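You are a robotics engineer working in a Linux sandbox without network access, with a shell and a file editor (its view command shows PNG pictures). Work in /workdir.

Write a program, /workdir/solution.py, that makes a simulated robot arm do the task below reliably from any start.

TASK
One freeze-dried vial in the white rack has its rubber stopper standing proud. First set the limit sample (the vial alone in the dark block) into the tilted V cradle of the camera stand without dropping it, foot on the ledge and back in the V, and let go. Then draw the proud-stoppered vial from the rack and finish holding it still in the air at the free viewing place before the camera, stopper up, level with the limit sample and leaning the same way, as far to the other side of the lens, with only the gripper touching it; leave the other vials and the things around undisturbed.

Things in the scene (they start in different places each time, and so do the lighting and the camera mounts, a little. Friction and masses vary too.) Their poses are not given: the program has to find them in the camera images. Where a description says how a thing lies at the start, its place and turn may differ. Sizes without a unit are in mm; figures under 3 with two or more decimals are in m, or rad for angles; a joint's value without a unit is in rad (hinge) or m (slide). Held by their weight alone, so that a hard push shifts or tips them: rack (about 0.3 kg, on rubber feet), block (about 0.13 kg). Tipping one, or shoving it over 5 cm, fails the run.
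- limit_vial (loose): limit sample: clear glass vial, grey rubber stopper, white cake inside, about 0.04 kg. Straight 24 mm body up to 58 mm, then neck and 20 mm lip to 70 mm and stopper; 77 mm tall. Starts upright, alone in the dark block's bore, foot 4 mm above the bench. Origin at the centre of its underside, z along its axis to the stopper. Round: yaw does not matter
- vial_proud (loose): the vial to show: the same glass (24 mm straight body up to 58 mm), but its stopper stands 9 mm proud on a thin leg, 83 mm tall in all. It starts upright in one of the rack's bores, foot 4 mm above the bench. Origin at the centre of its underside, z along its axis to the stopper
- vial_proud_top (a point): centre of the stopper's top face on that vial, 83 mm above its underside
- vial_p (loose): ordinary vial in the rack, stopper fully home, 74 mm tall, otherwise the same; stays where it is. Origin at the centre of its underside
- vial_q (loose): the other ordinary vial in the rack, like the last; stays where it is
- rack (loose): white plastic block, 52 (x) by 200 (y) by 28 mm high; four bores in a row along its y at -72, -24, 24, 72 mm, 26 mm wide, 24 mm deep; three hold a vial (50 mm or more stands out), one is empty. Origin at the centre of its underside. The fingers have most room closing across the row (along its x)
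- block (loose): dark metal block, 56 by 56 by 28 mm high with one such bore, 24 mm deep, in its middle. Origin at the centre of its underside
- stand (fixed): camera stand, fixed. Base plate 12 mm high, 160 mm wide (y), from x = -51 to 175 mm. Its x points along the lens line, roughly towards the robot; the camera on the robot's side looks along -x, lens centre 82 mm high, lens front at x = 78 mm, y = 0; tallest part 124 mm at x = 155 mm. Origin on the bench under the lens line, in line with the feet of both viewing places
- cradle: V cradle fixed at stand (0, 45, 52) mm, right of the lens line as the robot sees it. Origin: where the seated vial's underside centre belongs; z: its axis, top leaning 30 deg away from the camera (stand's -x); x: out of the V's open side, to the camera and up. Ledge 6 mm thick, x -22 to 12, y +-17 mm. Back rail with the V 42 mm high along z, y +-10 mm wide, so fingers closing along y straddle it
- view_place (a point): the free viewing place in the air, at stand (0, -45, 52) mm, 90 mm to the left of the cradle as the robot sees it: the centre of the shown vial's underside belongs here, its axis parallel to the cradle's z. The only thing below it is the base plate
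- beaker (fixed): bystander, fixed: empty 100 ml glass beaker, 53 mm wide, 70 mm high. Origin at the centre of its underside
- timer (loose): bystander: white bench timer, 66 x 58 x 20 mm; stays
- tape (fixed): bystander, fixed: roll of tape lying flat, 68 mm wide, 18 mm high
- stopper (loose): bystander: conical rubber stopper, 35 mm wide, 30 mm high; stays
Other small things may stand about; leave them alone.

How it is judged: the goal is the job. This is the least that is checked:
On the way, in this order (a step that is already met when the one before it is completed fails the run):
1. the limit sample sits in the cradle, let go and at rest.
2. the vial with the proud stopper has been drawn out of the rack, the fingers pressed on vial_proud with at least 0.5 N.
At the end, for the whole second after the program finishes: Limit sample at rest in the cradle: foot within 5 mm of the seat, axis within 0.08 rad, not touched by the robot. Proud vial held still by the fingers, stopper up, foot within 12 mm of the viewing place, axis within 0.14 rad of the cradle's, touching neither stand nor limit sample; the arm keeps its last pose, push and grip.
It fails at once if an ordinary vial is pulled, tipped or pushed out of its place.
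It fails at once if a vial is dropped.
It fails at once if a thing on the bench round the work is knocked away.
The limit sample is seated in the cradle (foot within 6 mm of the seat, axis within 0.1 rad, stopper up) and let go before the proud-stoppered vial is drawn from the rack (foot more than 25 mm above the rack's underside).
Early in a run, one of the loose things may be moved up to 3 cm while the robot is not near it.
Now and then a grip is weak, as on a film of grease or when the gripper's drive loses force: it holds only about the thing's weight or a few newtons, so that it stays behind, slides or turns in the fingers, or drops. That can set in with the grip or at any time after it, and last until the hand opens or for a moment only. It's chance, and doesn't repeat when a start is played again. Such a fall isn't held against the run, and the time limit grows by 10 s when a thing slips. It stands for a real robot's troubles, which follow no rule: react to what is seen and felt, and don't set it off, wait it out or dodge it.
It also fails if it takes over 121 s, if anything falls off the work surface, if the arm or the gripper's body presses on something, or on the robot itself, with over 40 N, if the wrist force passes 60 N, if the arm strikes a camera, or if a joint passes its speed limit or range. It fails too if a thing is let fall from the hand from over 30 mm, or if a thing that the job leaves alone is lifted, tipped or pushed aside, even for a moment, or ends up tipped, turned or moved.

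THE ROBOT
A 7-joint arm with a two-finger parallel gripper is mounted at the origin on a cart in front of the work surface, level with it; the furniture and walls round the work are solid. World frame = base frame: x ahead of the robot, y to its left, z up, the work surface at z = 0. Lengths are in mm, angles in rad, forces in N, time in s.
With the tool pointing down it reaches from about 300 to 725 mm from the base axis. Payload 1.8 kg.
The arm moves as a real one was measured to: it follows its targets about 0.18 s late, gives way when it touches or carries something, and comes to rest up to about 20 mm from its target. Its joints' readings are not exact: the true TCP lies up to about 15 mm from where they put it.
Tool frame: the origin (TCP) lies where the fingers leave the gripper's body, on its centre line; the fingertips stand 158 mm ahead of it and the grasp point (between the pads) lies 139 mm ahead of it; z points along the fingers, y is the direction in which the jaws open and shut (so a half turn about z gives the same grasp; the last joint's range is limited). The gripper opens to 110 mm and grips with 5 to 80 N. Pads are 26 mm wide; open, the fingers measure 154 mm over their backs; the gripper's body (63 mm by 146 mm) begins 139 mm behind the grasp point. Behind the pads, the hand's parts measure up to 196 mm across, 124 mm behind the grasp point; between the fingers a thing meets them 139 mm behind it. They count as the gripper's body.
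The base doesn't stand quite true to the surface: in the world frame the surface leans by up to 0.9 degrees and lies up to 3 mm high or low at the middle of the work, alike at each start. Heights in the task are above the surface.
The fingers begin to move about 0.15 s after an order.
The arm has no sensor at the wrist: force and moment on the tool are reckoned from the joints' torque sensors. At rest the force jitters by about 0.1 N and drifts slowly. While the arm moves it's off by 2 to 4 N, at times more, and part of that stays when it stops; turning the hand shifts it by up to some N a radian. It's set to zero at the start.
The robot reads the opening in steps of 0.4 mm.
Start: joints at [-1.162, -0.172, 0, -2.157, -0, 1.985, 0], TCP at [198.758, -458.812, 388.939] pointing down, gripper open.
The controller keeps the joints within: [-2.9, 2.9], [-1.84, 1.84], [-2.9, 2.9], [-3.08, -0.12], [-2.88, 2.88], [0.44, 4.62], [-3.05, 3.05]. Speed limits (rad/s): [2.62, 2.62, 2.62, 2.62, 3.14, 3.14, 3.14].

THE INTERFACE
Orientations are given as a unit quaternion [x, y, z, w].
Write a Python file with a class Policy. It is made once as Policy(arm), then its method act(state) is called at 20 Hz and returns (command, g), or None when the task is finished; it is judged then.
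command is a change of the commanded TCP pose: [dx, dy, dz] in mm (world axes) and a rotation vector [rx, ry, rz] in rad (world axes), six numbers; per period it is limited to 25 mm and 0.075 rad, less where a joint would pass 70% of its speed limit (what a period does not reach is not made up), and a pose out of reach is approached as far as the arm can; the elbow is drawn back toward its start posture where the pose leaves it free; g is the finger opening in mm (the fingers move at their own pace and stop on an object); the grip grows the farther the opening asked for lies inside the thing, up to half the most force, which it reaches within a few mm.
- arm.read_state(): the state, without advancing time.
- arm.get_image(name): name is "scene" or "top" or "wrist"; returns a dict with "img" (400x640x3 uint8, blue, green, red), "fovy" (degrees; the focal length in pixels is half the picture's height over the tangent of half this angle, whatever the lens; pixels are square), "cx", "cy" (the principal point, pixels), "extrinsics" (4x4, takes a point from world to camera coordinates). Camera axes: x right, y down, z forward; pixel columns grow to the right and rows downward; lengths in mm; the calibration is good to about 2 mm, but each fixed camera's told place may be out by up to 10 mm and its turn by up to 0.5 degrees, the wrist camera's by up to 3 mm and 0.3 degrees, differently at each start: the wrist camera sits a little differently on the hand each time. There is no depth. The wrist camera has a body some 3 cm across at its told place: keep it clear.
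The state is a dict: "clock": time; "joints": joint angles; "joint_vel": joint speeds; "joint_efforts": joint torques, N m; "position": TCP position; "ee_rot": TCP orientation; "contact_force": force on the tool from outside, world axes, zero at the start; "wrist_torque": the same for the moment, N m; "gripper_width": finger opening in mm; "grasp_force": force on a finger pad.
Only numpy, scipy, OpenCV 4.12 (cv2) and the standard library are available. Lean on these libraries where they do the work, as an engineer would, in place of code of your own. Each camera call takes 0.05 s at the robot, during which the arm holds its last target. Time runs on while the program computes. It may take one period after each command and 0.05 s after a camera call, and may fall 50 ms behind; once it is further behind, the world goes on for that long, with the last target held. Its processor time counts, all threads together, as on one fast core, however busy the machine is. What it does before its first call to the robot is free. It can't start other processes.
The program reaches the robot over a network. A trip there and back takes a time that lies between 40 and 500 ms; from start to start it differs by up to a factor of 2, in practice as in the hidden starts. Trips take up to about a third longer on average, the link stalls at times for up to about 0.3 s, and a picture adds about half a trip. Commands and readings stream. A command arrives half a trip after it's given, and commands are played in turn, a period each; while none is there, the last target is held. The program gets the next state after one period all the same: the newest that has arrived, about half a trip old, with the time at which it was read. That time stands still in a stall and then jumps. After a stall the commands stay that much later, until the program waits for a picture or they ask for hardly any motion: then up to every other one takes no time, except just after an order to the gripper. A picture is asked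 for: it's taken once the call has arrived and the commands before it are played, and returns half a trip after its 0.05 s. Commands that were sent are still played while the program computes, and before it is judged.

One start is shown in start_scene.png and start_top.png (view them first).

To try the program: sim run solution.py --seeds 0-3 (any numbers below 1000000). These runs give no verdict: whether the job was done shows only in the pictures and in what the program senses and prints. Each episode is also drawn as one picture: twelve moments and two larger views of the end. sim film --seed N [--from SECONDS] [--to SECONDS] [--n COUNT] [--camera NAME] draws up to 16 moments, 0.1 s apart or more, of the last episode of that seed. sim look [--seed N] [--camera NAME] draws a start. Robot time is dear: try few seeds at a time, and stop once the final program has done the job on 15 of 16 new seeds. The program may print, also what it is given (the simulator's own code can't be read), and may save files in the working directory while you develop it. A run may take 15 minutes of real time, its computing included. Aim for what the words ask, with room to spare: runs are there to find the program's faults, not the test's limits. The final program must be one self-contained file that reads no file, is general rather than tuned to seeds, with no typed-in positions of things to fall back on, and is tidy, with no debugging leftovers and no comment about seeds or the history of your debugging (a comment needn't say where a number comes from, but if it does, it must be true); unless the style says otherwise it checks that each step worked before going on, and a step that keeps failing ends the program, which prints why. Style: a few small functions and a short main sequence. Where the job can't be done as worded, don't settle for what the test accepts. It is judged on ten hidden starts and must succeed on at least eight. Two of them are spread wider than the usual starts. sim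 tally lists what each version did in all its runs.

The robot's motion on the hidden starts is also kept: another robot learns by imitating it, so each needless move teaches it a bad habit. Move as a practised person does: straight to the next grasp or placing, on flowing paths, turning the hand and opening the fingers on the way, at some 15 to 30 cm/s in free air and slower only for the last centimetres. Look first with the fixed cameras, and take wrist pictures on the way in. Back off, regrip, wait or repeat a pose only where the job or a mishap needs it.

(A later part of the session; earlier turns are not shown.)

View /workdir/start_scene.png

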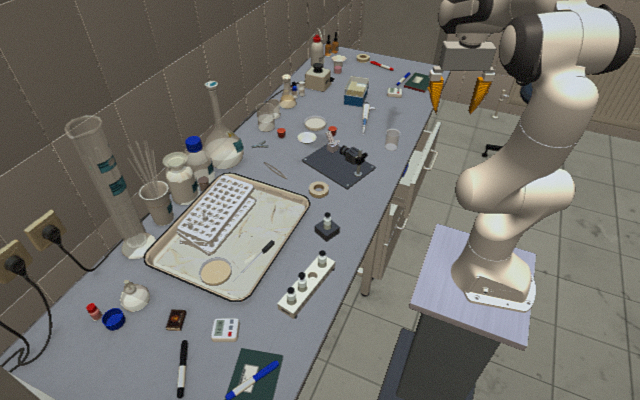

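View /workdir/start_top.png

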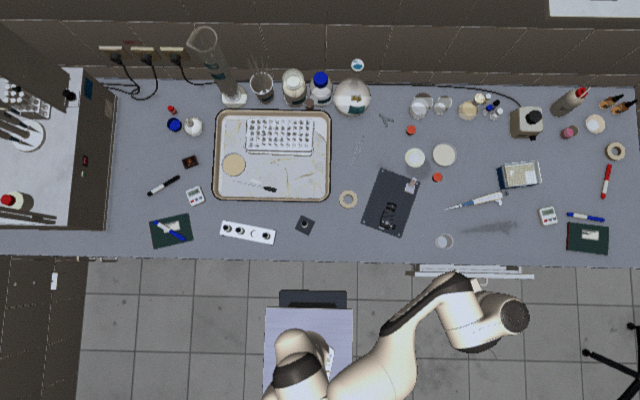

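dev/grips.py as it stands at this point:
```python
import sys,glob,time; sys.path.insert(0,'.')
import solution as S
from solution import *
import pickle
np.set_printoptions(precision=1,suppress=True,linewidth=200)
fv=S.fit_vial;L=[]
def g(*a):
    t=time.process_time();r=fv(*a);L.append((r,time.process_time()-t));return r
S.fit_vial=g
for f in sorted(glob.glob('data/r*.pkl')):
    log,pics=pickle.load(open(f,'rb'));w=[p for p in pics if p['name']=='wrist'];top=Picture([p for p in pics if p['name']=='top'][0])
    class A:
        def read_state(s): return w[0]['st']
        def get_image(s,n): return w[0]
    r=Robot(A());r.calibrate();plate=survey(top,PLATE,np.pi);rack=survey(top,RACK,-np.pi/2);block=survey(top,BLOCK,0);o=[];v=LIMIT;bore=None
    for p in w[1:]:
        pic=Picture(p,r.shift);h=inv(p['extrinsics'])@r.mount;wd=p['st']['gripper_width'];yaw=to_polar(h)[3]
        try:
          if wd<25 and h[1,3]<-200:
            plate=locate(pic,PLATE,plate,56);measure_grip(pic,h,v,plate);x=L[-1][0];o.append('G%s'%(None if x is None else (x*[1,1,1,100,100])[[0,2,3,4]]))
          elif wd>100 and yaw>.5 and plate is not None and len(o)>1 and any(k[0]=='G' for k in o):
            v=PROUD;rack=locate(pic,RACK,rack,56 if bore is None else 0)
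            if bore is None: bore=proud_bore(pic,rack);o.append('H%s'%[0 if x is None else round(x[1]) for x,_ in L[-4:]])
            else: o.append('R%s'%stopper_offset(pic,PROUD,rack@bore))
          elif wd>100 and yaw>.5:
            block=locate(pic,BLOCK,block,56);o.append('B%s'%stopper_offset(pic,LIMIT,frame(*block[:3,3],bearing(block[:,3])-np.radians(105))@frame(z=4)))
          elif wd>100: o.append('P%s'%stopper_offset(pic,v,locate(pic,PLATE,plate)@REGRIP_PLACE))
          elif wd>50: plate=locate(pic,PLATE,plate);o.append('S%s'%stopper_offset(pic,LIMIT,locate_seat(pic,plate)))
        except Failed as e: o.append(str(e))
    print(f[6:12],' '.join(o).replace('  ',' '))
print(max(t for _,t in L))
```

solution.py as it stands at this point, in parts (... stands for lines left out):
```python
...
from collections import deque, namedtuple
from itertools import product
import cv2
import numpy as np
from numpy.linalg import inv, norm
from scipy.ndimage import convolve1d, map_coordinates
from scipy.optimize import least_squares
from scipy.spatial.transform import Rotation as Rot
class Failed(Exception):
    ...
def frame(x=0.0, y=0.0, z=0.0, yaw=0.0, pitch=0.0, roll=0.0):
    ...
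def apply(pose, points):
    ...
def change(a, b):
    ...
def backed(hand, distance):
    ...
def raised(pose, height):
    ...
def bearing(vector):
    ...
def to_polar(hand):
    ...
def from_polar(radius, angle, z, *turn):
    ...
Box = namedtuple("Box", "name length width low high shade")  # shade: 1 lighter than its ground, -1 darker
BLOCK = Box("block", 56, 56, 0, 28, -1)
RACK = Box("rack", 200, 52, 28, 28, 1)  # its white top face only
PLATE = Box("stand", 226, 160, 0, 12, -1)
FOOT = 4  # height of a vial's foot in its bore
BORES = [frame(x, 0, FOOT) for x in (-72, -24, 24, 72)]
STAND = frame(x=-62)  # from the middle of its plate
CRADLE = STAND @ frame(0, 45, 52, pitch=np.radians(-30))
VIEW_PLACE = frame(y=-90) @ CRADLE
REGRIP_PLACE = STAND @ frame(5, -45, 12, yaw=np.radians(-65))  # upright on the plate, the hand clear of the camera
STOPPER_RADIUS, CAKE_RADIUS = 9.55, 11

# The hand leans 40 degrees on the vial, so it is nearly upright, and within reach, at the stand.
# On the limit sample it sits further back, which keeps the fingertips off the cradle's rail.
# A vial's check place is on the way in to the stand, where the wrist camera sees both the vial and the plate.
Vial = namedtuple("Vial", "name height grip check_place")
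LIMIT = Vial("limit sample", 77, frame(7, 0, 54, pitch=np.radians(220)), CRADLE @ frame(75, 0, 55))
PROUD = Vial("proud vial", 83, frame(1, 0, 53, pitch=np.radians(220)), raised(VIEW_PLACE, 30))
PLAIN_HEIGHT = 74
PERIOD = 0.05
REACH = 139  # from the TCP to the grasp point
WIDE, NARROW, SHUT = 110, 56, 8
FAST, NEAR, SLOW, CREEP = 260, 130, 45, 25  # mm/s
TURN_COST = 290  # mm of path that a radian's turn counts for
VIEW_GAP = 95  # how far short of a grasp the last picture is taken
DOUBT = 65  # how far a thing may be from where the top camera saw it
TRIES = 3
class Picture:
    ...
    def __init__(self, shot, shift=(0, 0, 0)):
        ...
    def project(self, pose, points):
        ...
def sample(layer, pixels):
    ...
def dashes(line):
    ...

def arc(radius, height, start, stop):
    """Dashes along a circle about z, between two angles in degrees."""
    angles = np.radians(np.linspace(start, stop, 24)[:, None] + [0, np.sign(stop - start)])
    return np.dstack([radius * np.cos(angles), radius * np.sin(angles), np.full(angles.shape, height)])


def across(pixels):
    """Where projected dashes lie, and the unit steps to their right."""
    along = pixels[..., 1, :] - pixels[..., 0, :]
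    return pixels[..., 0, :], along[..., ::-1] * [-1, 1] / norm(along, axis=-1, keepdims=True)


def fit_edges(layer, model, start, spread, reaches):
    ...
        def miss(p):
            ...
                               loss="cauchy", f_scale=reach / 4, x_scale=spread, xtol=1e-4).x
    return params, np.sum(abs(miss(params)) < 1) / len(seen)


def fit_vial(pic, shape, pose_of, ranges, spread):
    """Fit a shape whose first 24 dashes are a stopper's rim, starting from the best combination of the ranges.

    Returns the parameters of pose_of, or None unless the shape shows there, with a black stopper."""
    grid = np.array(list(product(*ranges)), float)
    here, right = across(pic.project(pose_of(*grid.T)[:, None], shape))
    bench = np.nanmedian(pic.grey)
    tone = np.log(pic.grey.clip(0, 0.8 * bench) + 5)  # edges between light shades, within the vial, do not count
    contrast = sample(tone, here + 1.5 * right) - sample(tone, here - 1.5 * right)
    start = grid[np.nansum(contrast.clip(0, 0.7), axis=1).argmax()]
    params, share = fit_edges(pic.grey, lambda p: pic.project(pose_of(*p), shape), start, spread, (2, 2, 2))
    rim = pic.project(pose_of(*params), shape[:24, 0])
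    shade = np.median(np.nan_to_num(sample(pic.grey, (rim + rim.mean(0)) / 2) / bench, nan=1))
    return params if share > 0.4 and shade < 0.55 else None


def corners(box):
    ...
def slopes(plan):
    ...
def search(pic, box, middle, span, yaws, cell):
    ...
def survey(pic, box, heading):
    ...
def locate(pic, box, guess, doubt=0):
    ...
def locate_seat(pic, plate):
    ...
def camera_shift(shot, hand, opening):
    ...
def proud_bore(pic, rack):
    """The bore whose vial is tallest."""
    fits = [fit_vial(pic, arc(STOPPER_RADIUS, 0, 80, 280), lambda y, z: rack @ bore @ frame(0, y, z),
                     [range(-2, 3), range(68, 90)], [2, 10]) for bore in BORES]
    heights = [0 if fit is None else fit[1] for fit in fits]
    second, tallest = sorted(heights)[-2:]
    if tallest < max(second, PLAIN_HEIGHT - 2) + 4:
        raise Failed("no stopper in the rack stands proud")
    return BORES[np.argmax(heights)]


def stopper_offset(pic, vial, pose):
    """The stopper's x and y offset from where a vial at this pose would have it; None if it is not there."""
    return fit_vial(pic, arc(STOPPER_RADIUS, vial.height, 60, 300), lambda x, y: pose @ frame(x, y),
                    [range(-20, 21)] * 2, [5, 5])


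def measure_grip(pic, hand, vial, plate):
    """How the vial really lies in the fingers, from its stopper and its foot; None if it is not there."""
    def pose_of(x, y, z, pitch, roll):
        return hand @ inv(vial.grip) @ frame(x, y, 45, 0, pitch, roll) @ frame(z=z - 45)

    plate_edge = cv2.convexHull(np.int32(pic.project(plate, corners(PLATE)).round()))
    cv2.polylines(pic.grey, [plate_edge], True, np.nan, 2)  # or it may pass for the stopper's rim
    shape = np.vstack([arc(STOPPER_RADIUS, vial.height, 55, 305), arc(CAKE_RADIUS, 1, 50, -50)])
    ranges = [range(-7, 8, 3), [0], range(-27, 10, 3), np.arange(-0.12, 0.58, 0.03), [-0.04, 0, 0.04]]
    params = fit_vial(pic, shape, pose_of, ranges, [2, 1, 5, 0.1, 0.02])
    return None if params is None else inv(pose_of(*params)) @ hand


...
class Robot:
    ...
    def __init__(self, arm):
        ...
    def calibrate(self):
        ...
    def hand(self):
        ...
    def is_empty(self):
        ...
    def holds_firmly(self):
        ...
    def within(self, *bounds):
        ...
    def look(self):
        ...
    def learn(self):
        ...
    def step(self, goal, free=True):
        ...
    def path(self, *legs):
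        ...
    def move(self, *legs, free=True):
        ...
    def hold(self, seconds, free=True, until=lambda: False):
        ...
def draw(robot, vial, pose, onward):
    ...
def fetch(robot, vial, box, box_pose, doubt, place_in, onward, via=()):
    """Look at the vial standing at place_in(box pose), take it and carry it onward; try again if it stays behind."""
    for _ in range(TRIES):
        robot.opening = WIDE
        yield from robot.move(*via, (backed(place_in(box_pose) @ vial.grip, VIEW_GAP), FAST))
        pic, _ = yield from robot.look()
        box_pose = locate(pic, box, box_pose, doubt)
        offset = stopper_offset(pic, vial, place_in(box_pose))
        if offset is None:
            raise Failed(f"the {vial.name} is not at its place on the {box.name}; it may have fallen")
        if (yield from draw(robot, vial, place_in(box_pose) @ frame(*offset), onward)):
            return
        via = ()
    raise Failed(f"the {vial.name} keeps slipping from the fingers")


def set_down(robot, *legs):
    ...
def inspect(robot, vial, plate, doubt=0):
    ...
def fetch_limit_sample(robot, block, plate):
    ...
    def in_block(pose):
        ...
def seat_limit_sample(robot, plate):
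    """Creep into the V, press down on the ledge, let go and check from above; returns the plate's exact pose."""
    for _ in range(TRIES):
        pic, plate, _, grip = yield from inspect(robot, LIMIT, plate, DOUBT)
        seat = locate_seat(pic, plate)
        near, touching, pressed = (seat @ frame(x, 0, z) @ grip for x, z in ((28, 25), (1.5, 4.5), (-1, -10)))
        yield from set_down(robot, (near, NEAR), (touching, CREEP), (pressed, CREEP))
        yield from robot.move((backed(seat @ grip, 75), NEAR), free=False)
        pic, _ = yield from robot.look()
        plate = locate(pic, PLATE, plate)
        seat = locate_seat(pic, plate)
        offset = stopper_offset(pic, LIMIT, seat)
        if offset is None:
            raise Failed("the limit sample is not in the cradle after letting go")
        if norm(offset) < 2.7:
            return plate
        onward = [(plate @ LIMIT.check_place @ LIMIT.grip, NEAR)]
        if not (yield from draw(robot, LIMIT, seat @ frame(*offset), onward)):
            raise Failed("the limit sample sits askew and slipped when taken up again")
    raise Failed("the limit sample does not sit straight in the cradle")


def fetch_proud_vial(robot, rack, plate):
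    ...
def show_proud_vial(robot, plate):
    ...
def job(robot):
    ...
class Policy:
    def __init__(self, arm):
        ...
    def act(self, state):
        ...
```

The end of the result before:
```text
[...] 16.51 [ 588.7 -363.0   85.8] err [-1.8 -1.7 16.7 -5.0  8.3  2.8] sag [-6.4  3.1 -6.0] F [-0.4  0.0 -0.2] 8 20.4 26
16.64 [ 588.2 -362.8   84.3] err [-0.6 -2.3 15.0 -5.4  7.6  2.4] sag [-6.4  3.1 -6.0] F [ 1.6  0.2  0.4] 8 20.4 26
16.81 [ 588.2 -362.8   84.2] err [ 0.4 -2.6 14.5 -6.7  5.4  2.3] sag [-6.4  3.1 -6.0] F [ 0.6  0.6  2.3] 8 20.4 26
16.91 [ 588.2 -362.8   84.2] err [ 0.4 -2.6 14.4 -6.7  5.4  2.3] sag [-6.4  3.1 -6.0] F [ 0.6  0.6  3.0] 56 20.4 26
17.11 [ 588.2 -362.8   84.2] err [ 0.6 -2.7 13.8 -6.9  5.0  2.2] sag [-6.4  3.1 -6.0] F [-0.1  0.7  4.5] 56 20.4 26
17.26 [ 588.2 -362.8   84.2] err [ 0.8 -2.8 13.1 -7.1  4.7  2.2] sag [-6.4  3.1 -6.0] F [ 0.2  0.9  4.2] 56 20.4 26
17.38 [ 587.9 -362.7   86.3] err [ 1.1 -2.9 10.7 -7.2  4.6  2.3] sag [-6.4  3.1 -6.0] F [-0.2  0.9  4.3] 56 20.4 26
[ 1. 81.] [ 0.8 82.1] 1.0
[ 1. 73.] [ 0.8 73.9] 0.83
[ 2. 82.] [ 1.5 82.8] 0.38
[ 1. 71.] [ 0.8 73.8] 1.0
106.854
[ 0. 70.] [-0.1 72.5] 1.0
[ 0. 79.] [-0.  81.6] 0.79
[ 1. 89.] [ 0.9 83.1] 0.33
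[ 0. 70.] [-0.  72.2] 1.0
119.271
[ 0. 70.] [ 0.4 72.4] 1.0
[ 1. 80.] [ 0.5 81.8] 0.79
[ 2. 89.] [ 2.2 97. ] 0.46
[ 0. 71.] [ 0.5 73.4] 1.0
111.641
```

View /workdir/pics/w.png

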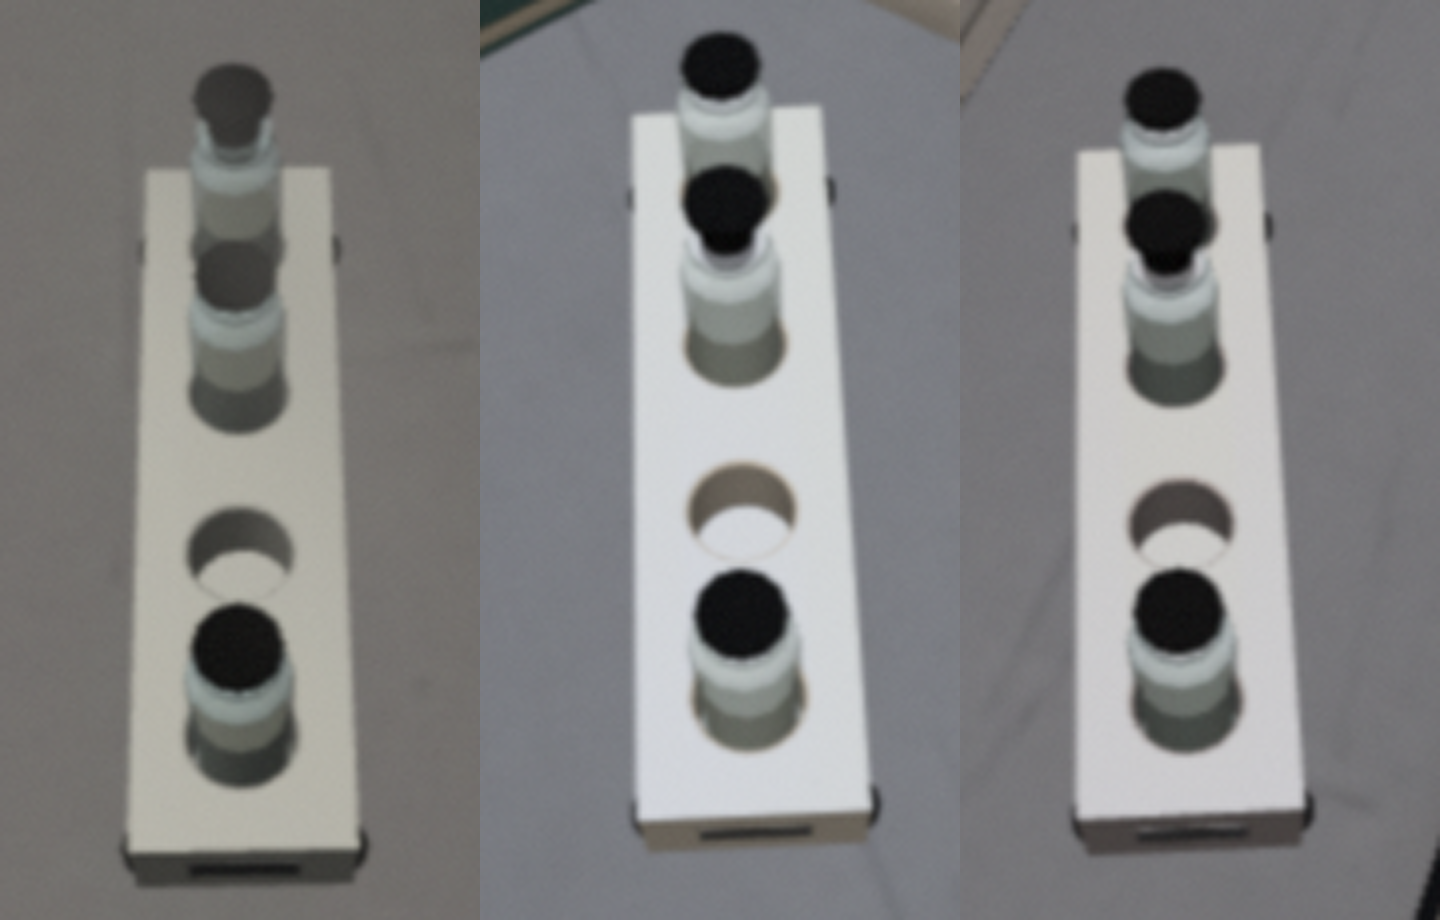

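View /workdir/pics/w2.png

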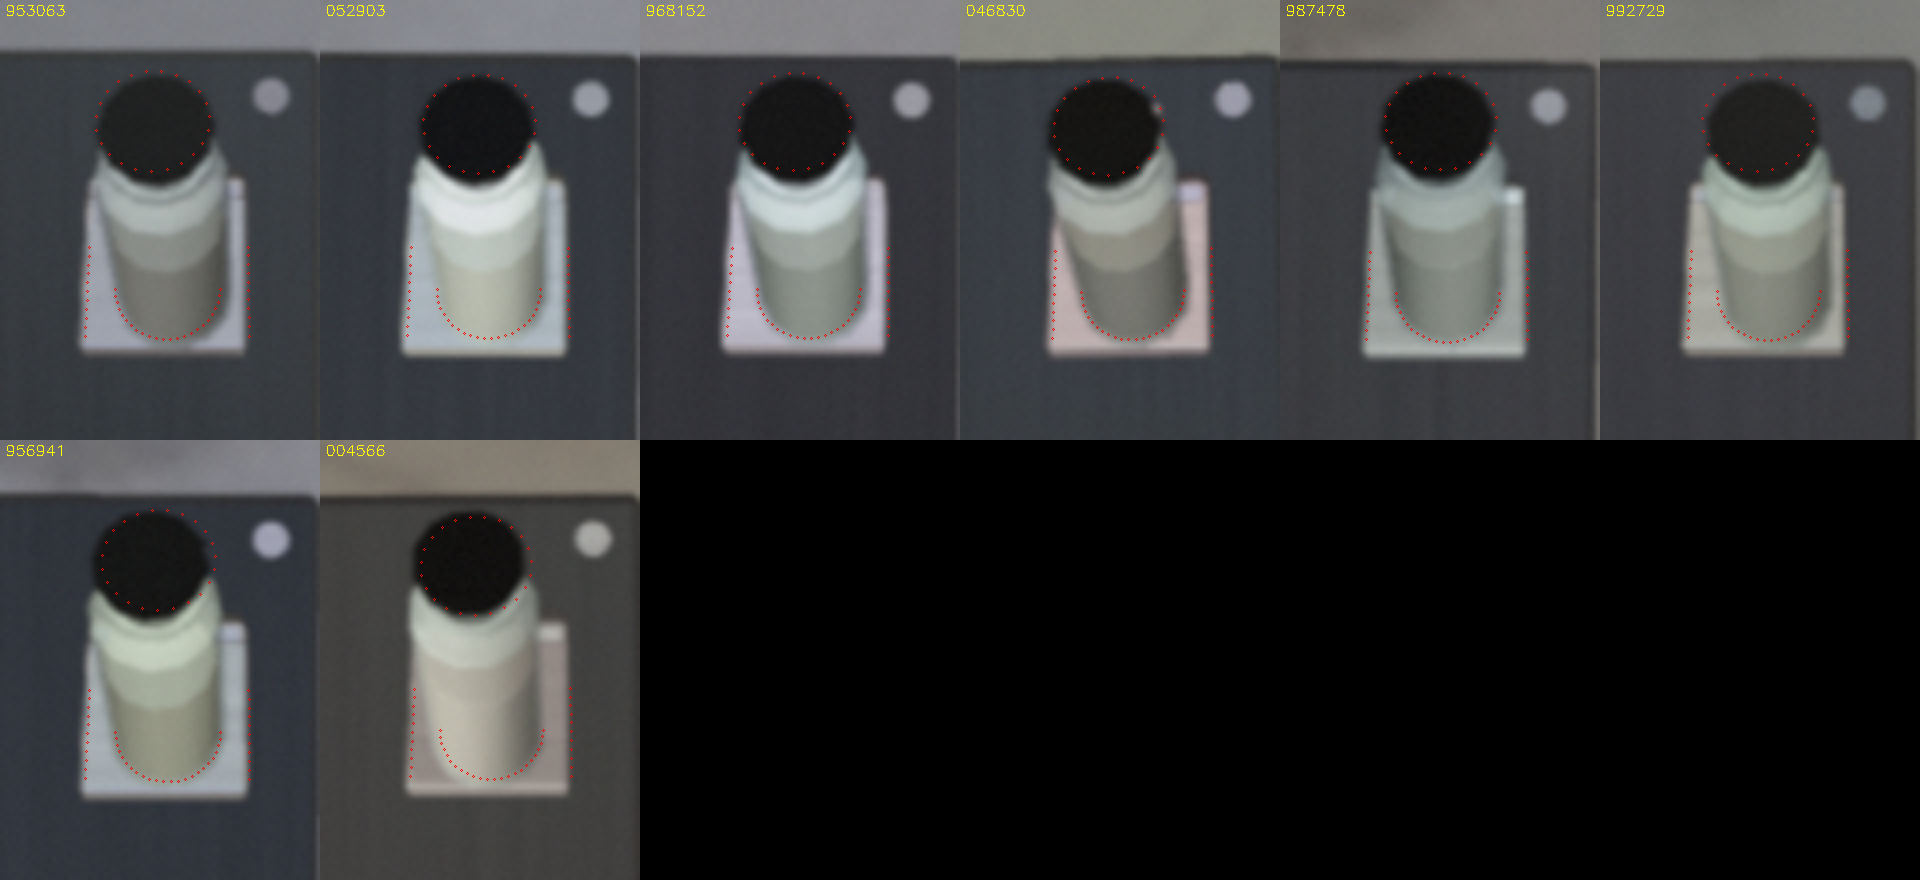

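```bash
cd /workdir; cp solution.py dev/v_prev.py; python3 - <<'E'
s=open('solution.py').read()
def rep(a,b):
    global s
    assert s.count(a)==1,(a,s.count(a)); s=s.replace(a,b)
rep("STOPPER_RADIUS, CAKE_RADIUS = 9.55, 11","STOPPER_RADIUS, STOPPER_THICKNESS, CAKE_RADIUS = 9.55, 4, 11")
rep('''def across(''','''def stopper(height):
    """Dashes round a stopper seen from the hand: the far half of its top rim and the near half of its lower rim."""
    far, near = arc(STOPPER_RADIUS, height, 95, 265), arc(STOPPER_RADIUS, height - STOPPER_THICKNESS, -85, 85)
    return np.vstack([far, near])


def across(''')
rep("np.linspace(start, stop, 24)","np.linspace(start, stop, 16)")
rep("first 24 dashes are a stopper's rim","first 32 dashes are a stopper's")
rep("with a black stopper","with a dark stopper")
rep("shape[:24, 0]","shape[:32, 0]")
rep("clip(0, 0.8 * bench)","clip(0, bench)")
rep("share > 0.4 and shade < 0.55","share > 0.4 and shade < 0.85")
rep("arc(STOPPER_RADIUS, 0, 80, 280)","stopper(0)")
rep("heights = [0 if fit is None else fit[1] for fit in fits]","heights = [0 if fit is None or fit[1] > 90 else fit[1] for fit in fits]")
rep('''    return fit_vial(pic, arc(STOPPER_RADIUS, vial.height, 60, 300), lambda x, y: pose @ frame(x, y),
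                    [range(-20, 21)] * 2, [5, 5])''','''    return fit_vial(pic, stopper(vial.height), lambda x, y: pose @ frame(x, y), [range(-20, 21)] * 2, [5, 5])''')
rep("arc(STOPPER_RADIUS, vial.height, 55, 305)","stopper(vial.height)")
open('solution.py','w').write(s)
s=open('dev/grips.py').read()
s=s.replace("        pic=Picture(p,r.shift);","""        if SHEEN:
            im=p['img'].astype('f4');gr=im.mean(2);med=np.median(gr);m=((im.max(2)<.36*med)&(im[...,2]<im[...,0]*1.5+4)).astype('u1');m=cv2.morphologyEx(m,cv2.MORPH_OPEN,cv2.getStructuringElement(2,(11,11)))
            n,lab,stt,_=cv2.connectedComponentsWithStats(m)
            for k in range(1,n):
                if stt[k,4]<1800: im+=cv2.GaussianBlur(cv2.dilate((lab==k).astype('f4'),np.ones((2,2))),(0,0),.8)[...,None]*(SHEEN*med-gr[lab==k].mean())
            p=dict(p,img=im.clip(0,255).astype('u1'))
        pic=Picture(p,r.shift);""").replace("fv=S.fit_vial;","SHEEN=float(sys.argv[1]);fv=S.fit_vial;")
open('dev/grips.py','w').write(s)
E
for k in 0 0.5 0.75; do python3 dev/grips.py $k > dev/g$k.txt & done; wait; cat dev/g0.txt; for k in 0.5 0.75; do echo == $k; cut -c1-170 dev/g$k.txt; done
```

```text
000282 B[-0.8 0.5] G[-4.4 -4.5 -0.6 0.6] S[1.4 3.9] G[-5.3 -4.6 -1.3 -1.8] S[-3.6 -1.2] G[ 0.5 -1.1 -7.7 0.3] S[-1.1 0.9] H[82, 75, 0, 75] R[0.2 0.3] RNone
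002090 B[-1.  0.3] G[-2.7 -2.9 -3.2 -1.5] S[0.5 0.6] H[82, 74, 99, 74] R[0.4 0.1] G[-6.7 -2.6 -1.3 4.8] G[-6. -0.9 -0.9 4.5] G[-6.6 -2.2 -1.2 4.4]
004566 B[-0.2 0.3] G[-1.9 -1.8 -2.2 2. ] S[-1.4 -0.6] H[73, 82, 0, 73] R[0.8 0.4] G[-4.2 -2.6 -1.2 0.7] G[-4.4 -2.9 -1.2 0.8]
006894 B[-0.7 0.6] G[-4.6 -4. -2.8 -0.5] S[0.7 1.2] H[73, 82, 0, 74] R[0.3 0.2] G[-3.7 -2.2 -1.5 1.5] G[-3.5 -1.9 -1.5 1.5]
008750 B[-0.6 0.5] G[ 0.7 3.5 -0.8 0. ] S[-0.8 -0.8] H[74, 83, 0, 74] R[-0.1 0.5] G[-4.4 -3.  0.1 0.6] G[-4.5 -3.3 0.1 0.2] G[-4.5 -3.2 0.3 0.4]
010056 B[-0.4 0.6] G[-3.8 -3.7 -2.4 -0.7] S[1. 2.] H[73, 82, 100, 74] R[0.4 0.3] G[-2.5 -1.7 -1.3 0.5] G[-2.6 -2. -1.4 0.3]
011707 B[-0.8 0.7] G[-2.8 -2.3 -2.9 -1.1] S[-0.2 -0.8] H[73, 75, 95, 83] R[-0.1 0.6] G[-5.1 -1.9 -2.1 3.1]
014934 PNone G[ 1.3 -9.5 -6.3 4.2] G[ 2.2 -8.5 -10.5  4.6] S[-1.2 -1.5] H[73, 82, 0, 74] R[0.4 0.2] G[-5.6 -3.9 -4.7 0.3]
018093 B[-0.7 0.7] G[-0.7 0.2 -0.6 -0.1] S[0.7 0.8] H[82, 74, 0, 73] R[0.8 0. ] G[-3.6 -2.6 -0.3 -1.3] G[-3.6 -2.2 0.2 -0.8]
019417 B[-0.4 0.9] G[-3.3 -2.6 -3.1 -0.4] S[0.4 1.2] H[73, 82, 96, 74] R[-0.  0.4] G[-3.3 -4.5 -1.7 -0.5] G[-3.4 -4.7 -1.8 -0.3]
025063 B[-0.7 0.5] G[-4.8 -4. -2.8 -2.2] P[-6.6 10.4] G[ 3.4 0.6 -2.2 -0.2] S[-0.2 -0.2] H[74, 75, 0, 83] R[0.4 0.4] G[-3.1 -2.7 -1.9 -0.2] P[-7.8 9.3] G[ 3.  1. -2.1 0.2] G[ 3.1 1.3 -2.  0.2]
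025834 B[-0.5 0.5] G[-2.9 -2.5 -2.9 -0.5] S[1.5 2.9] H[82, 74, 0, 74] R[0.3 0.4] G[-4.3 -1.2 -0.7 1.2] G[-4.3 -1. -0.7 1.3]
029688 B[-0.7 0.7] B[-0.5 0.3] G[-2.9 -1.9 -3.1 -0.9] S[ 0.2 -0.2] H[82, 75, 0, 74] R[0.8 0.3] R[0.8 0.3] R[ 0.7 -0.1] G[-3.1 -4.3 -1.4 -0.7] G[-2.9 -3.7 -1.3 -0.9]
035884 B[-0.5 0.4] G[-2.3 -2.7 -2.7 -0.7] S[0.2 0.1] H[73, 82, 0, 73] R[0.4 0.1] G[-8.4 -4.8 -1.5 3.7]
046830 B[-0.6 0.4] G[-1. -2.4 -3.  2.1] S[ 0.3 -0.1] H[73, 75, 0, 83] R[0.4 0.4] G[-1.3 -1.3 -1.7 3. ] G[-1.3 -1.3 -1.6 3. ]
052903 B[-0.4 0.2] G[-4.2 -6. -2.7 -0.5] S[0.3 0.2] H[73, 82, 0, 73] R[ 1.1 -0.2] G[-3.7 -7.9 -4.2 -0.7] G[-3.6 -7.8 -4.3 -0.4]
953063 B[-0.8 0.5] G[-0.8 0.8 -2.4 0.6] S[0.9 1.5] H[73, 82, 92, 74] R[0.5 0.3] G[-3.8 -3.1 -1.3 0.4] G[-3.9 -3.3 -1.2 0. ]
953748 B[-0.6 -0. ] G[-4. -3.7 -2.7 -0.1] S[0.4 1.4] H[74, 74, 95, 83] R[ 0.4 -0.1] G[-4.1 -1.9 -1.6 -0.6] G[-4.1 -1.7 -1.6 -0.6]
956941 B[-0.5 0.7] G[-1.9 -0. -2.5 -0.5] S[ 0.1 -1. ] H[73, 74, 0, 82] R[0.4 0.5] G[-7. -4.8 -1.1 -0.5] G[-6.9 -5.1 -1.6 -0.4]
968152 B[-0.3 0.5] G[-3.8 -5.2 -2.4 -0.7] S[0.7 1.1] H[73, 82, 95, 74] R[1.8 0.5] G[-4.2 -1.2 -1.  0.3] G[-4.2 -1.3 -0.8 0.4]
976816 B[-0.5 0.6] G[-1.3 0.5 -2.1 -0.7] S[0.1 0.5] H[73, 83, 0, 74] R[0.4 0.3] G[-7.1 -1. -1.  4.2] G[-7.2 -1. -0.7 4. ]
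979751 B[-0.7 0.4] G[-4.2 -2.7 -1.6 -3.6] S[-1.8 -0.6] H[82, 75, 0, 75] R[0.1 0. ] G[-7.2 -5.5 -1.3 -2.7]
980039 B[-0.4 0.4] G[-3. -1.8 -3.3 -3.7] S[1.2 1.7] H[74, 75, 95, 82] R[0.4 0.1] G[-3.8 -4.4 -1.9 0.4] G[-3.9 -4.5 -1.9 0.3]
983464 B[-0.5 0.7] G[-3.9 -1.5 -3.3 -0.9] P[-8.6 9.8] G[ 3. -1.2 3.4 0.1] P[11.9 10. ] G[ 2.7 -0.5 -2.1 -0.4] S[-0.5 -1.1] H[73, 74, 0, 83] R[0.1 0.5] G[-5.2 -3.5 -1.8 0.1] P[-5.2 7.6] G[ 4.6 2.5 -1.5 -0.2] P[14.3 6.6] G[ 3.1 2.3 -1.4 1.5] P[ 7.6 11.6]
987478 B[-0.7 1. ] G[-5. -5.5 -3. -1.3] S[ 0.3 -0.1] H[82, 74, 0, 74] R[0.2 0.6] G[-4.6 -2.9 -1.6 -0.5] G[-4.4 -2.4 -1.3 -0.6]
992729 B[-0.4 0.6] G[-3.7 -2.4 -2.4 -0.8] S[1.1 1.7] H[82, 74, 0, 74] R[0.6 0.2] G[-3. -3.4 -1.5 -1.1] G[-3. -3.4 -1.5 -1. ]
994894 B[-0.9 1.1] G[ 0.4 1.9 -2.4 0.5] S[-0.6 0.1] H[72, 80, 0, 72] R[ 0.2 -0.1] G[-1.7 -1.4 -1. -0.4] G[-1.5 -1.3 -1. -0.2]
997122 B[-0.4 0.7] G[-5. -5.6 -0.9 -0.8] S[-0.7 0. ] H[82, 74, 0, 74] R[ 0.9 -0.1] G[-2.6 -3.7 -0.4 0.3] G[-2.4 -2.9 0.4 -0.2]
0.20115778599999956
== 0.5
000282 B[-0.9 0.6] G[-4.5 -4.7 -0.7 0.6] S[1.3 3.9] G[-5.4 -4.7 -1.4 -1.9] S[-3.8 -1.5] G[ 1.2 0.5 -7.3 0.5] S[-1.2 0.6] H[82, 75, 0, 75] R[0.2 0.3] RNone
002090 B[-1.1 0.2] G[-3.8 -5.7 -3.6 -1. ] SNone H[82, 75, 99, 74] R[0.2 0.1] G[-6.4 -2.4 -0.5 4.9] G[-5.7 -0.7 -0.3 5. ] G[-7. -3. -1.7 4.8]
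004566 B[-0.2 0.4] G[-1.5 -0.9 -2.1 2.3] S[-1.2 -1. ] H[74, 82, 0, 74] R[0.6 0.3] G[-3.5 -1. -0.3 1.3] G[-3.9 -2. -0.7 1.2]
006894 B[-0.8 0.4] G[-4.4 -3.4 -2.9 -0.3] SNone H[74, 83, 0, 74] R[ 0.5 -0. ] G[-1.6 3.3 0.  2.1] G[-2.2 1.1 -0.3 2. ]
008750 B[-0.7 0.4] G[-1.3 -1.8 -1.9 0.8] SNone H[74, 83, 0, 74] R[-0.1 0.5] G[-1.7 5.2 2.  1.6] G[-5. -4.9 -0.3 0.6] G[-4.2 -2.4 0.5 1.1]
010056 B[-0.6 0.4] G[-5.7 -8.5 -3.4 -0.6] S[0.7 1.6] H[74, 83, 100, 74] R[0. 0.2] G[-1.7 0.6 -0.8 1.1] G[-4. -5.7 -2.2 0.7]
011707 B[-0.9 0.5] G[-4.1 -5.6 -3.7 -1.1] S[-0.2 -1.3] H[74, 75, 95, 83] R[-0.4 0.5] G[-4.  0.6 -1.2 3.6]
014934 PNone G[ 1.5 -8.9 -6.1 4.9] G[ 4.3 -4. -9.7 4.1] S[-1.3 -1.6] H[74, 83, 0, 74] R[-0.  0.2] G[-4.1 -0.3 -3.7 0.7]
018093 B[-0.7 0.6] G[1.6 7.1 0.7 0.3] S[-6.8 19.3] H[82, 74, 0, 74] R[ 0.7 -0. ] G[-4.8 -6.6 -1.7 -0.2] G[-3.4 -2.  0.4 -0.3]
019417 B[-0.6 0.5] G[-1.8 1.3 -2.3 -0.2] SNone H[73, 82, 96, 74] R[-0.4 0.4] G[-3.8 -6. -1.8 -0.1] G[-3.9 -6.2 -2.  0.1]
025063 B[-0.8 0.1] G[-6.9 -9.4 -3.8 -2.1] P[-6.6 10. ] G[ 3.4 0.5 -2.4 -0. ] S[-0.2 -0.7] H[74, 76, 0, 83] R[0.2 0.4] G[-4. -5.8 -2.3 -0.1] P[-6.8 9.3] G[ 2. -2.3 -2.7 0.
025834 B[-0.6 0.5] G[-1.3 1.8 -2. -0.3] S[1.2 2.8] H[82, 74, 0, 74] R[0.3 0.4] G[-4.1 -0.3 -0.6 1.5] G[-4. -0. -0.7 1.5]
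029688 B[-0.8 0.2] B[-0.5 0.2] G[-1.4 1.6 -2.3 -0.2] SNone H[82, 75, 0, 74] R[0.5 0.3] R[0.8 0.4] R[ 0.7 -0.1] G[-5. -9.7 -2.4 -0.6] G[-1.1 1. -0. -0.3]
035884 B[-0.7 0.1] G[-4. -6.8 -3.6 -0.7] SNone H[73, 82, 0, 74] R[-0.7 0. ] G[-8.3 -4.9 -1.1 4. ]
046830 B[-0.8 0.1] G[ 1.8 5.5 -1.6 2.6] S[ 0.1 -0.6] H[74, 75, 0, 83] R[0.3 0.4] G[1.8 7.6 0.4 3.6] G[-1.3 -1.6 -1.5 3.5]
052903 B[-0.6 0. ] G[-5.7 -9.8 -3.4 -0.2] SNone H[73, 82, 0, 73] R[ 0.7 -0.2] G[-1.5 -3. -2.6 0.1] G[-1.6 -3.3 -2.6 0.3]
953063 B[-0.9 0.6] G[-0.6 1.4 -2.3 0.7] S[0.7 1.1] H[73, 82, 92, 74] R[0.1 0.3] G[-1.1 4.4 0.6 1.1] G[-3.8 -3.1 -1.  0.3]
953748 B[-0.7 -0.2] G[-5. -6.3 -3.1 -0.2] SNone H[75, 75, 95, 83] R[ 0.3 -0.1] G[-3.9 -1.6 -1.1 -0.3] G[-3.8 -1.2 -1.2 -0.3]
956941 B[-0.8 0.5] G[-3.7 -4.5 -3.3 -0.2] SNone H[74, 75, 0, 83] R[0.3 0.6] G[-7.9 -7.8 -1.4 -0.3] G[-6.8 -5.3 -1.2 -0. ]
968152 B[-0.4 0.4] G[-3.7 -4.8 -2.4 -0.7] SNone H[73, 82, 95, 74] R[1.5 0.6] G[-3.9 -0.8 -0.5 0.7] G[-4. -1. -0.4 0.7]
976816 B[-0.7 0.5] G[-2.8 -3.2 -2.8 -1. ] SNone H[74, 83, 0, 75] R[ 0.7 -0. ] G[-6.5 0.1 -0.4 4.6] G[-6.9 -0.6 -0.1 4.3]
979751 B[-0.7 0.3] G[-5.9 -7. -2. -3.9] S[-2.2 -0.9] H[82, 75, 0, 75] R[0.1 0. ] G[-7.7 -6.8 -1.5 -2.2]
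980039 B[-0.7 0.3] G[-5.1 -7. -4.3 -3.5] SNone H[74, 75, 95, 83] R[0.3 0.1] G[-2.6 -1.3 -0.8 0.9] G[-2.7 -1.8 -0.9 0.9]
983464 B[-0.7 0.3] G[-3.2 0.4 -2.9 -0.7] P[-8.6 9.4] G[ 2.8 -1.4 3.3 0.3] P[11.8 9.7] G[ 2.5 -0.8 -2.4 -0.2] SNone H[74, 75, 0, 83] R[-0.1 0.3] G[-1.6 7.6 -0.7 0.5] P[-4.
987478 B[-0.7 0.8] G[-4.9 -5.1 -3.3 -1.3] S[ 0.3 -0.7] H[82, 74, 0, 75] R[0.2 0.6] G[-6.8 -8.5 -2.7 -0.5] G[-6.5 -7.5 -2.5 -0.3]
992729 B[-0.4 0.6] G[-3.4 -1.5 -2.2 -0.4] S[1. 1.2] H[82, 74, 0, 74] R[0.6 0.2] G[-1.1 1.4 0. -0.4] G[-1.4 0.7 -0.4 -0.4]
994894 B[-0.7 1. ] G[-0.3 -0.1 -2.8 0.4] S[-0.7 -0.1] H[72, 79, 0, 72] R[ 0.2 -0.1] G[-0.3 1.8 0.1 0.6] G[-1. -0.3 -0.2 0.4]
997122 B[-0.5 0.3] G[-6.7 -9.6 -1.6 -0.7] SNone no stopper in the rack stands proud no stopper in the rack stands proud G[-2.2 -3.2 -0.1 0.8] G[-0.8 2.  1.3 0.1]
0.21472602000000052
== 0.75
000282 B[13.5 19.4] G[-4.4 -4.3 -0.7 0.7] SNone G[-5.2 -4.1 -1.4 -1.8] SNone G[ 1.1 0.4 -7.6 0.3] S[ 0. 20.3] H[83, 75, 0, 75] R[0.2 0.3] RNone
002090 B[-1.1 0.3] G[-1.2 0.9 -2.4 -0.8] SNone H[82, 75, 99, 74] R[-0.  0.2] G[-3.8 5.1 0.6 5.7] G[-5.2 0.5 0.1 5.4] G[-6.9 -2.6 -1.6 5. ]
004566 B[-0.4 0.4] G[-1.2 -0.1 -2.  2.6] SNone H[74, 83, 0, 74] R[0.2 0.4] G[-1.  6.8 0.9 1.7] G[-3.3 -0.2 -0.5 1.5]
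006894 B[-0.9 0.6] G[-4.4 -3.1 -2.9 -0.3] SNone H[74, 83, 0, 75] R[-0.9 0. ] G[-1.6 3.  0.  2.3] G[-1.7 2.8 -0.1 2.2]
008750 B[-0.8 0.4] G[-3.4 -7.3 -2.8 0.9] SNone H[74, 83, 0, 74] R[-0.1 0.5] G[ -7.2 -15.2  0.8 -1. ] G[ -7.2 -15.5  1.  -1.6] G[0.1 6.6 6.1 2.8]
010056 B[-0.6 0.3] G[ -6.7 -10.8 -4.  -0.4] SNone H[74, 83, 100, 74] R[-0.3 0.2] G[-1.3 1.6 -0.6 1.3] G[-2.5 -1.9 -1.1 1. ]
011707 B[11.1 18.1] G[-1.7 0.7 -2.4 -0.7] SNone H[74, 75, 95, 84] R[-12.8  2.5] G[-2.6 4.3 -0.2 3.9]
014934 PNone G[ 1.8 -8.3 -6.1 5.1] G[ 2.8 -6.8 -10.6  4.3] SNone H[74, 83, 0, 74] R[-0.4 0.1] G[-6. -4.4 -5.3 0.7]
018093 B[-0.7 0.6] G[-0.8 0. -0.7 0.4] SNone H[83, 75, 0, 74] R[ 0.4 -0. ] G[-1.7 3.6 1. -0.7] G[-3.3 -1.7 0.3 -0.1]
019417 BNone G[-1.8 1.4 -2.4 0. ] SNone H[74, 83, 96, 74] R[-1.5 0. ] G[-3.6 -5.6 -1.7 0. ] G[-3.8 -6. -1.8 0.2]
025063 B[-0.9 -0. ] G[-6.9 -9.3 -3.9 -1.8] P[-6.8 9.9] G[ 3.4 0.8 -2.4 0.1] SNone H[75, 76, 0, 84] R[-12.8  1.3] G[-3.7 -4.6 -2.2 0.2] P[-6.8 8.8] G[ 4.8 6.8 -1.3 0.7] G[
025834 B[-0.5 0.5] G[-1.  2.6 -1.9 -0.3] SNone H[82, 74, 0, 74] R[0.3 0.4] G[-3.7 0.2 -0.1 1.8] G[-4. -0.8 -0.1 2. ]
029688 B[-0.9 0.1] B[-0.6 0. ] G[-0.9 3.4 -2.1 -0.1] SNone H[82, 75, 0, 74] R[0.3 0.2] R[0.7 0.4] R[0.6 0.1] G[-0.9 1.5 0.1 0. ] G[-1.  1.2 0. -0.1]
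035884 BNone G[-2.7 -3.3 -3. -0.4] SNone H[74, 82, 0, 74] R[-12.3  1.8] GNone
046830 B[-0.9 0. ] G[ 1.8 5.6 -1.6 2.8] SNone H[74, 75, 0, 83] R[-11.9  3. ] G[1.7 7.7 0.2 3.7] G[ 0.4 3.8 -0.6 3.6]
052903 B[ 7.1 17.2] G[-1.3 1.7 -1.1 0.4] SNone H[74, 83, 0, 73] R[ 0.1 -0.1] G[ 1.9 8.3 -1.8 -0.7] G[-1.6 -3.5 -2.7 0.5]
953063 B[-0.9 0.7] G[-0.4 1.9 -2.3 0.8] SNone H[73, 82, 92, 74] R[-0.5 0.3] G[ 0.5 10.  1.3 1.2] G[-1.1 4.7 0.5 0.7]
953748 B[10.9 18. ] G[-0.8 5. -1.2 0.4] SNone H[75, 75, 95, 83] R[ 0.1 -0. ] G[-3.6 -0.6 -1.2 -0. ] G[-3.7 -0.7 -1.2 -0.2]
956941 BNone G[-3.7 -4.3 -3.3 0.1] SNone H[74, 75, 0, 83] R[0.1 0.6] G[-6. -2.6 -0.3 0.1] G[-6.9 -5.4 -1.4 0.1]
968152 B[-0.4 0.2] G[-3.6 -4.5 -2.4 -0.7] SNone H[74, 83, 95, 74] R[0.8 0.5] G[-1.8 5.3 0.7 1.2] G[-3.9 -0.9 -0.4 0.9]
976816 BNone G[-0.9 1.5 -2.3 0.2] SNone H[74, 83, 0, 75] R[-0.7 0.1] G[-4.  7.3 1.2 5. ] G[-6.9 -0.7 -0.2 4.4]
979751 B[-0.8 0.3] G[-6.7 -9. -2.2 -3.7] SNone H[82, 75, 0, 75] R[0.1 0. ] G[-4.8 1.1 0.1 -2.9]
980039 B[-1.  0.3] G[-5.4 -7.8 -4.4 -3.5] SNone H[74, 75, 95, 83] R[0. 0.1] G[-0.6 4.9 0.4 1.4] G[-0.9 3.6 0.1 1.3]
983464 BNone G[-1.5 4.8 -2.1 -0.4] PNone G[ 2.6 -1.8 3.1 0.3] PNone G[ 2.9 0.4 -2.2 -0.1] SNone H[74, 75, 0, 84] R[-12.2  1.9] G[-1.2 8.5 -0.6 0.5] PNone G[ 4.4 2.3 -1.8 
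987478 B[-0.6 0.8] G[-4.9 -4.9 -3.5 -1.2] SNone H[82, 74, 0, 75] R[0.2 0.6] G[-1.1 7.9 -0.3 -0.2] G[-7. -8.9 -2.8 -0.2]
992729 B[-0.4 0.6] G[-3.8 -2.4 -2.5 -0.5] SNone H[82, 74, 0, 74] R[0.6 0.2] G[-0.7 2.6 0.2 -0.1] G[-1.3 0.9 -0.2 -0.3]
994894 B[-0.7 0.9] GNone SNone H[71, 79, 0, 71] R[ 0.2 -0.1] G[-0.4 1.8 0.1 0.3] G[-0.9 0.3 -0.4 0.3]
997122 B[ 16.8 -17.2] G[-2.4 1.6 0.5 0.1] SNone no stopper in the rack stands proud no stopper in the rack stands proud G[0.1 4.3 1.3 0.5] G[-0.5 3.  1.5 0.4]
0.28221214999999944
```

```bash
cd /workdir; cp dev/v_prev.py solution.py; python3 - <<'E'
s=open('solution.py').read()
def rep(a,b):
    global s
    assert s.count(a)==1,(a,s.count(a)); s=s.replace(a,b)
rep("STOPPER_RADIUS, CAKE_RADIUS = 9.55, 11","STOPPER_RADIUS, STOPPER_THICKNESS, CAKE_RADIUS = 9.55, 3.5, 11")
rep('''def across(''','''def stopper(height):
    """Dashes round a stopper seen from the hand: its top rim beyond, and its lower rim, against the glass, in front."""
    return np.vstack([arc(STOPPER_RADIUS, height, 95, 265), arc(STOPPER_RADIUS, height - STOPPER_THICKNESS, -85, 85)])


def across(''')
rep("first 24 dashes are a stopper's rim","first 24 dashes lie on a stopper's top rim")
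rep("with a black stopper","with a dark stopper")
rep("clip(0, 0.8 * bench)","clip(0, bench)")
rep("shade < 0.55","shade < 0.8")
rep("arc(STOPPER_RADIUS, 0, 80, 280)","stopper(0)")
rep("heights = [0 if fit is None else fit[1] for fit in fits]","heights = [0 if fit is None or fit[1] > PROUD.height + 5 else fit[1] for fit in fits]")
rep('''    return fit_vial(pic, arc(STOPPER_RADIUS, vial.height, 60, 300), lambda x, y: pose @ frame(x, y),
                    [range(-20, 21)] * 2, [5, 5])''','''    return fit_vial(pic, stopper(vial.height), lambda x, y: pose @ frame(x, y), [range(-span, span + 1)] * 2, [5, 5])''')
rep("def stopper_offset(pic, vial, pose):","def stopper_offset(pic, vial, pose, span):")
rep("stopper_offset(pic, vial, place_in(box_pose))","stopper_offset(pic, vial, place_in(box_pose), 20 if box is PLATE else 8)")
rep("stopper_offset(pic, LIMIT, seat)","stopper_offset(pic, LIMIT, seat, 8)")
open('solution.py','w').write(s)
s=open('dev/grips.py').read()
s=s.replace("rack@bore)","rack@bore,8)").replace("frame(z=4))","frame(z=4),8)").replace("REGRIP_PLACE)","REGRIP_PLACE,20)").replace("locate_seat(pic,plate))","locate_seat(pic,plate),8)")
s=s.replace("S.fit_vial=g\n","""S.fit_vial=g
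src=open('solution.py').read();src=src[src.index('def fit_vial'):src.index('def corners')].replace("    return params if","    STAT.append((params,share,shade))\\n    return params if");S.STAT=[];exec(src,S.__dict__);fv=S.fit_vial
""").replace("o.append('H%s'%[0 if x is None else round(x[1]) for x,_ in L[-4:]])","o.append('H'+' '.join('%d/%.2f/%.2f'%(p[1],a,b) for p,a,b in S.STAT[-3:-1])+'>%d'%bore[0,3])").replace("locate_seat(pic,plate),8))","locate_seat(pic,plate),8)+'%.2f'%S.STAT[-1][1])")
open('dev/grips.py','w').write(s)
E
for k in 0 0.5 0.7; do python3 dev/grips.py $k > dev/g$k.txt & done; wait; cut -c1-190 dev/g0.txt; for k in 0.5 0.7; do echo == $k; cut -c1-150 dev/g$k.txt; done
```

```text
== 0.5
== 0.7
Traceback (most recent call last):
  File "/workdir/dev/grips.py", line 27, in <module>
    plate=locate(pic,PLATE,plate,56);measure_grip(pic,h,v,plate);x=L[-1][0];o.append('G%s'%(None if x is None else (x*[1,1,1,100,100])[[0,2,3,4]]))
                                                                   ~^^^^
IndexError: list index out of range
Traceback (most recent call last):
  File "/workdir/dev/grips.py", line 27, in <module>
    plate=locate(pic,PLATE,plate,56);measure_grip(pic,h,v,plate);x=L[-1][0];o.append('G%s'%(None if x is None else (x*[1,1,1,100,100])[[0,2,3,4]]))
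                                                                   ~^^^^
IndexError: list index out of range
Traceback (most recent call last):
  File "/workdir/dev/grips.py", line 27, in <module>
    plate=locate(pic,PLATE,plate,56);measure_grip(pic,h,v,plate);x=L[-1][0];o.append('G%s'%(None if x is None else (x*[1,1,1,100,100])[[0,2,3,4]]))
                                                                   ~^^^^
IndexError: list index out of range
```

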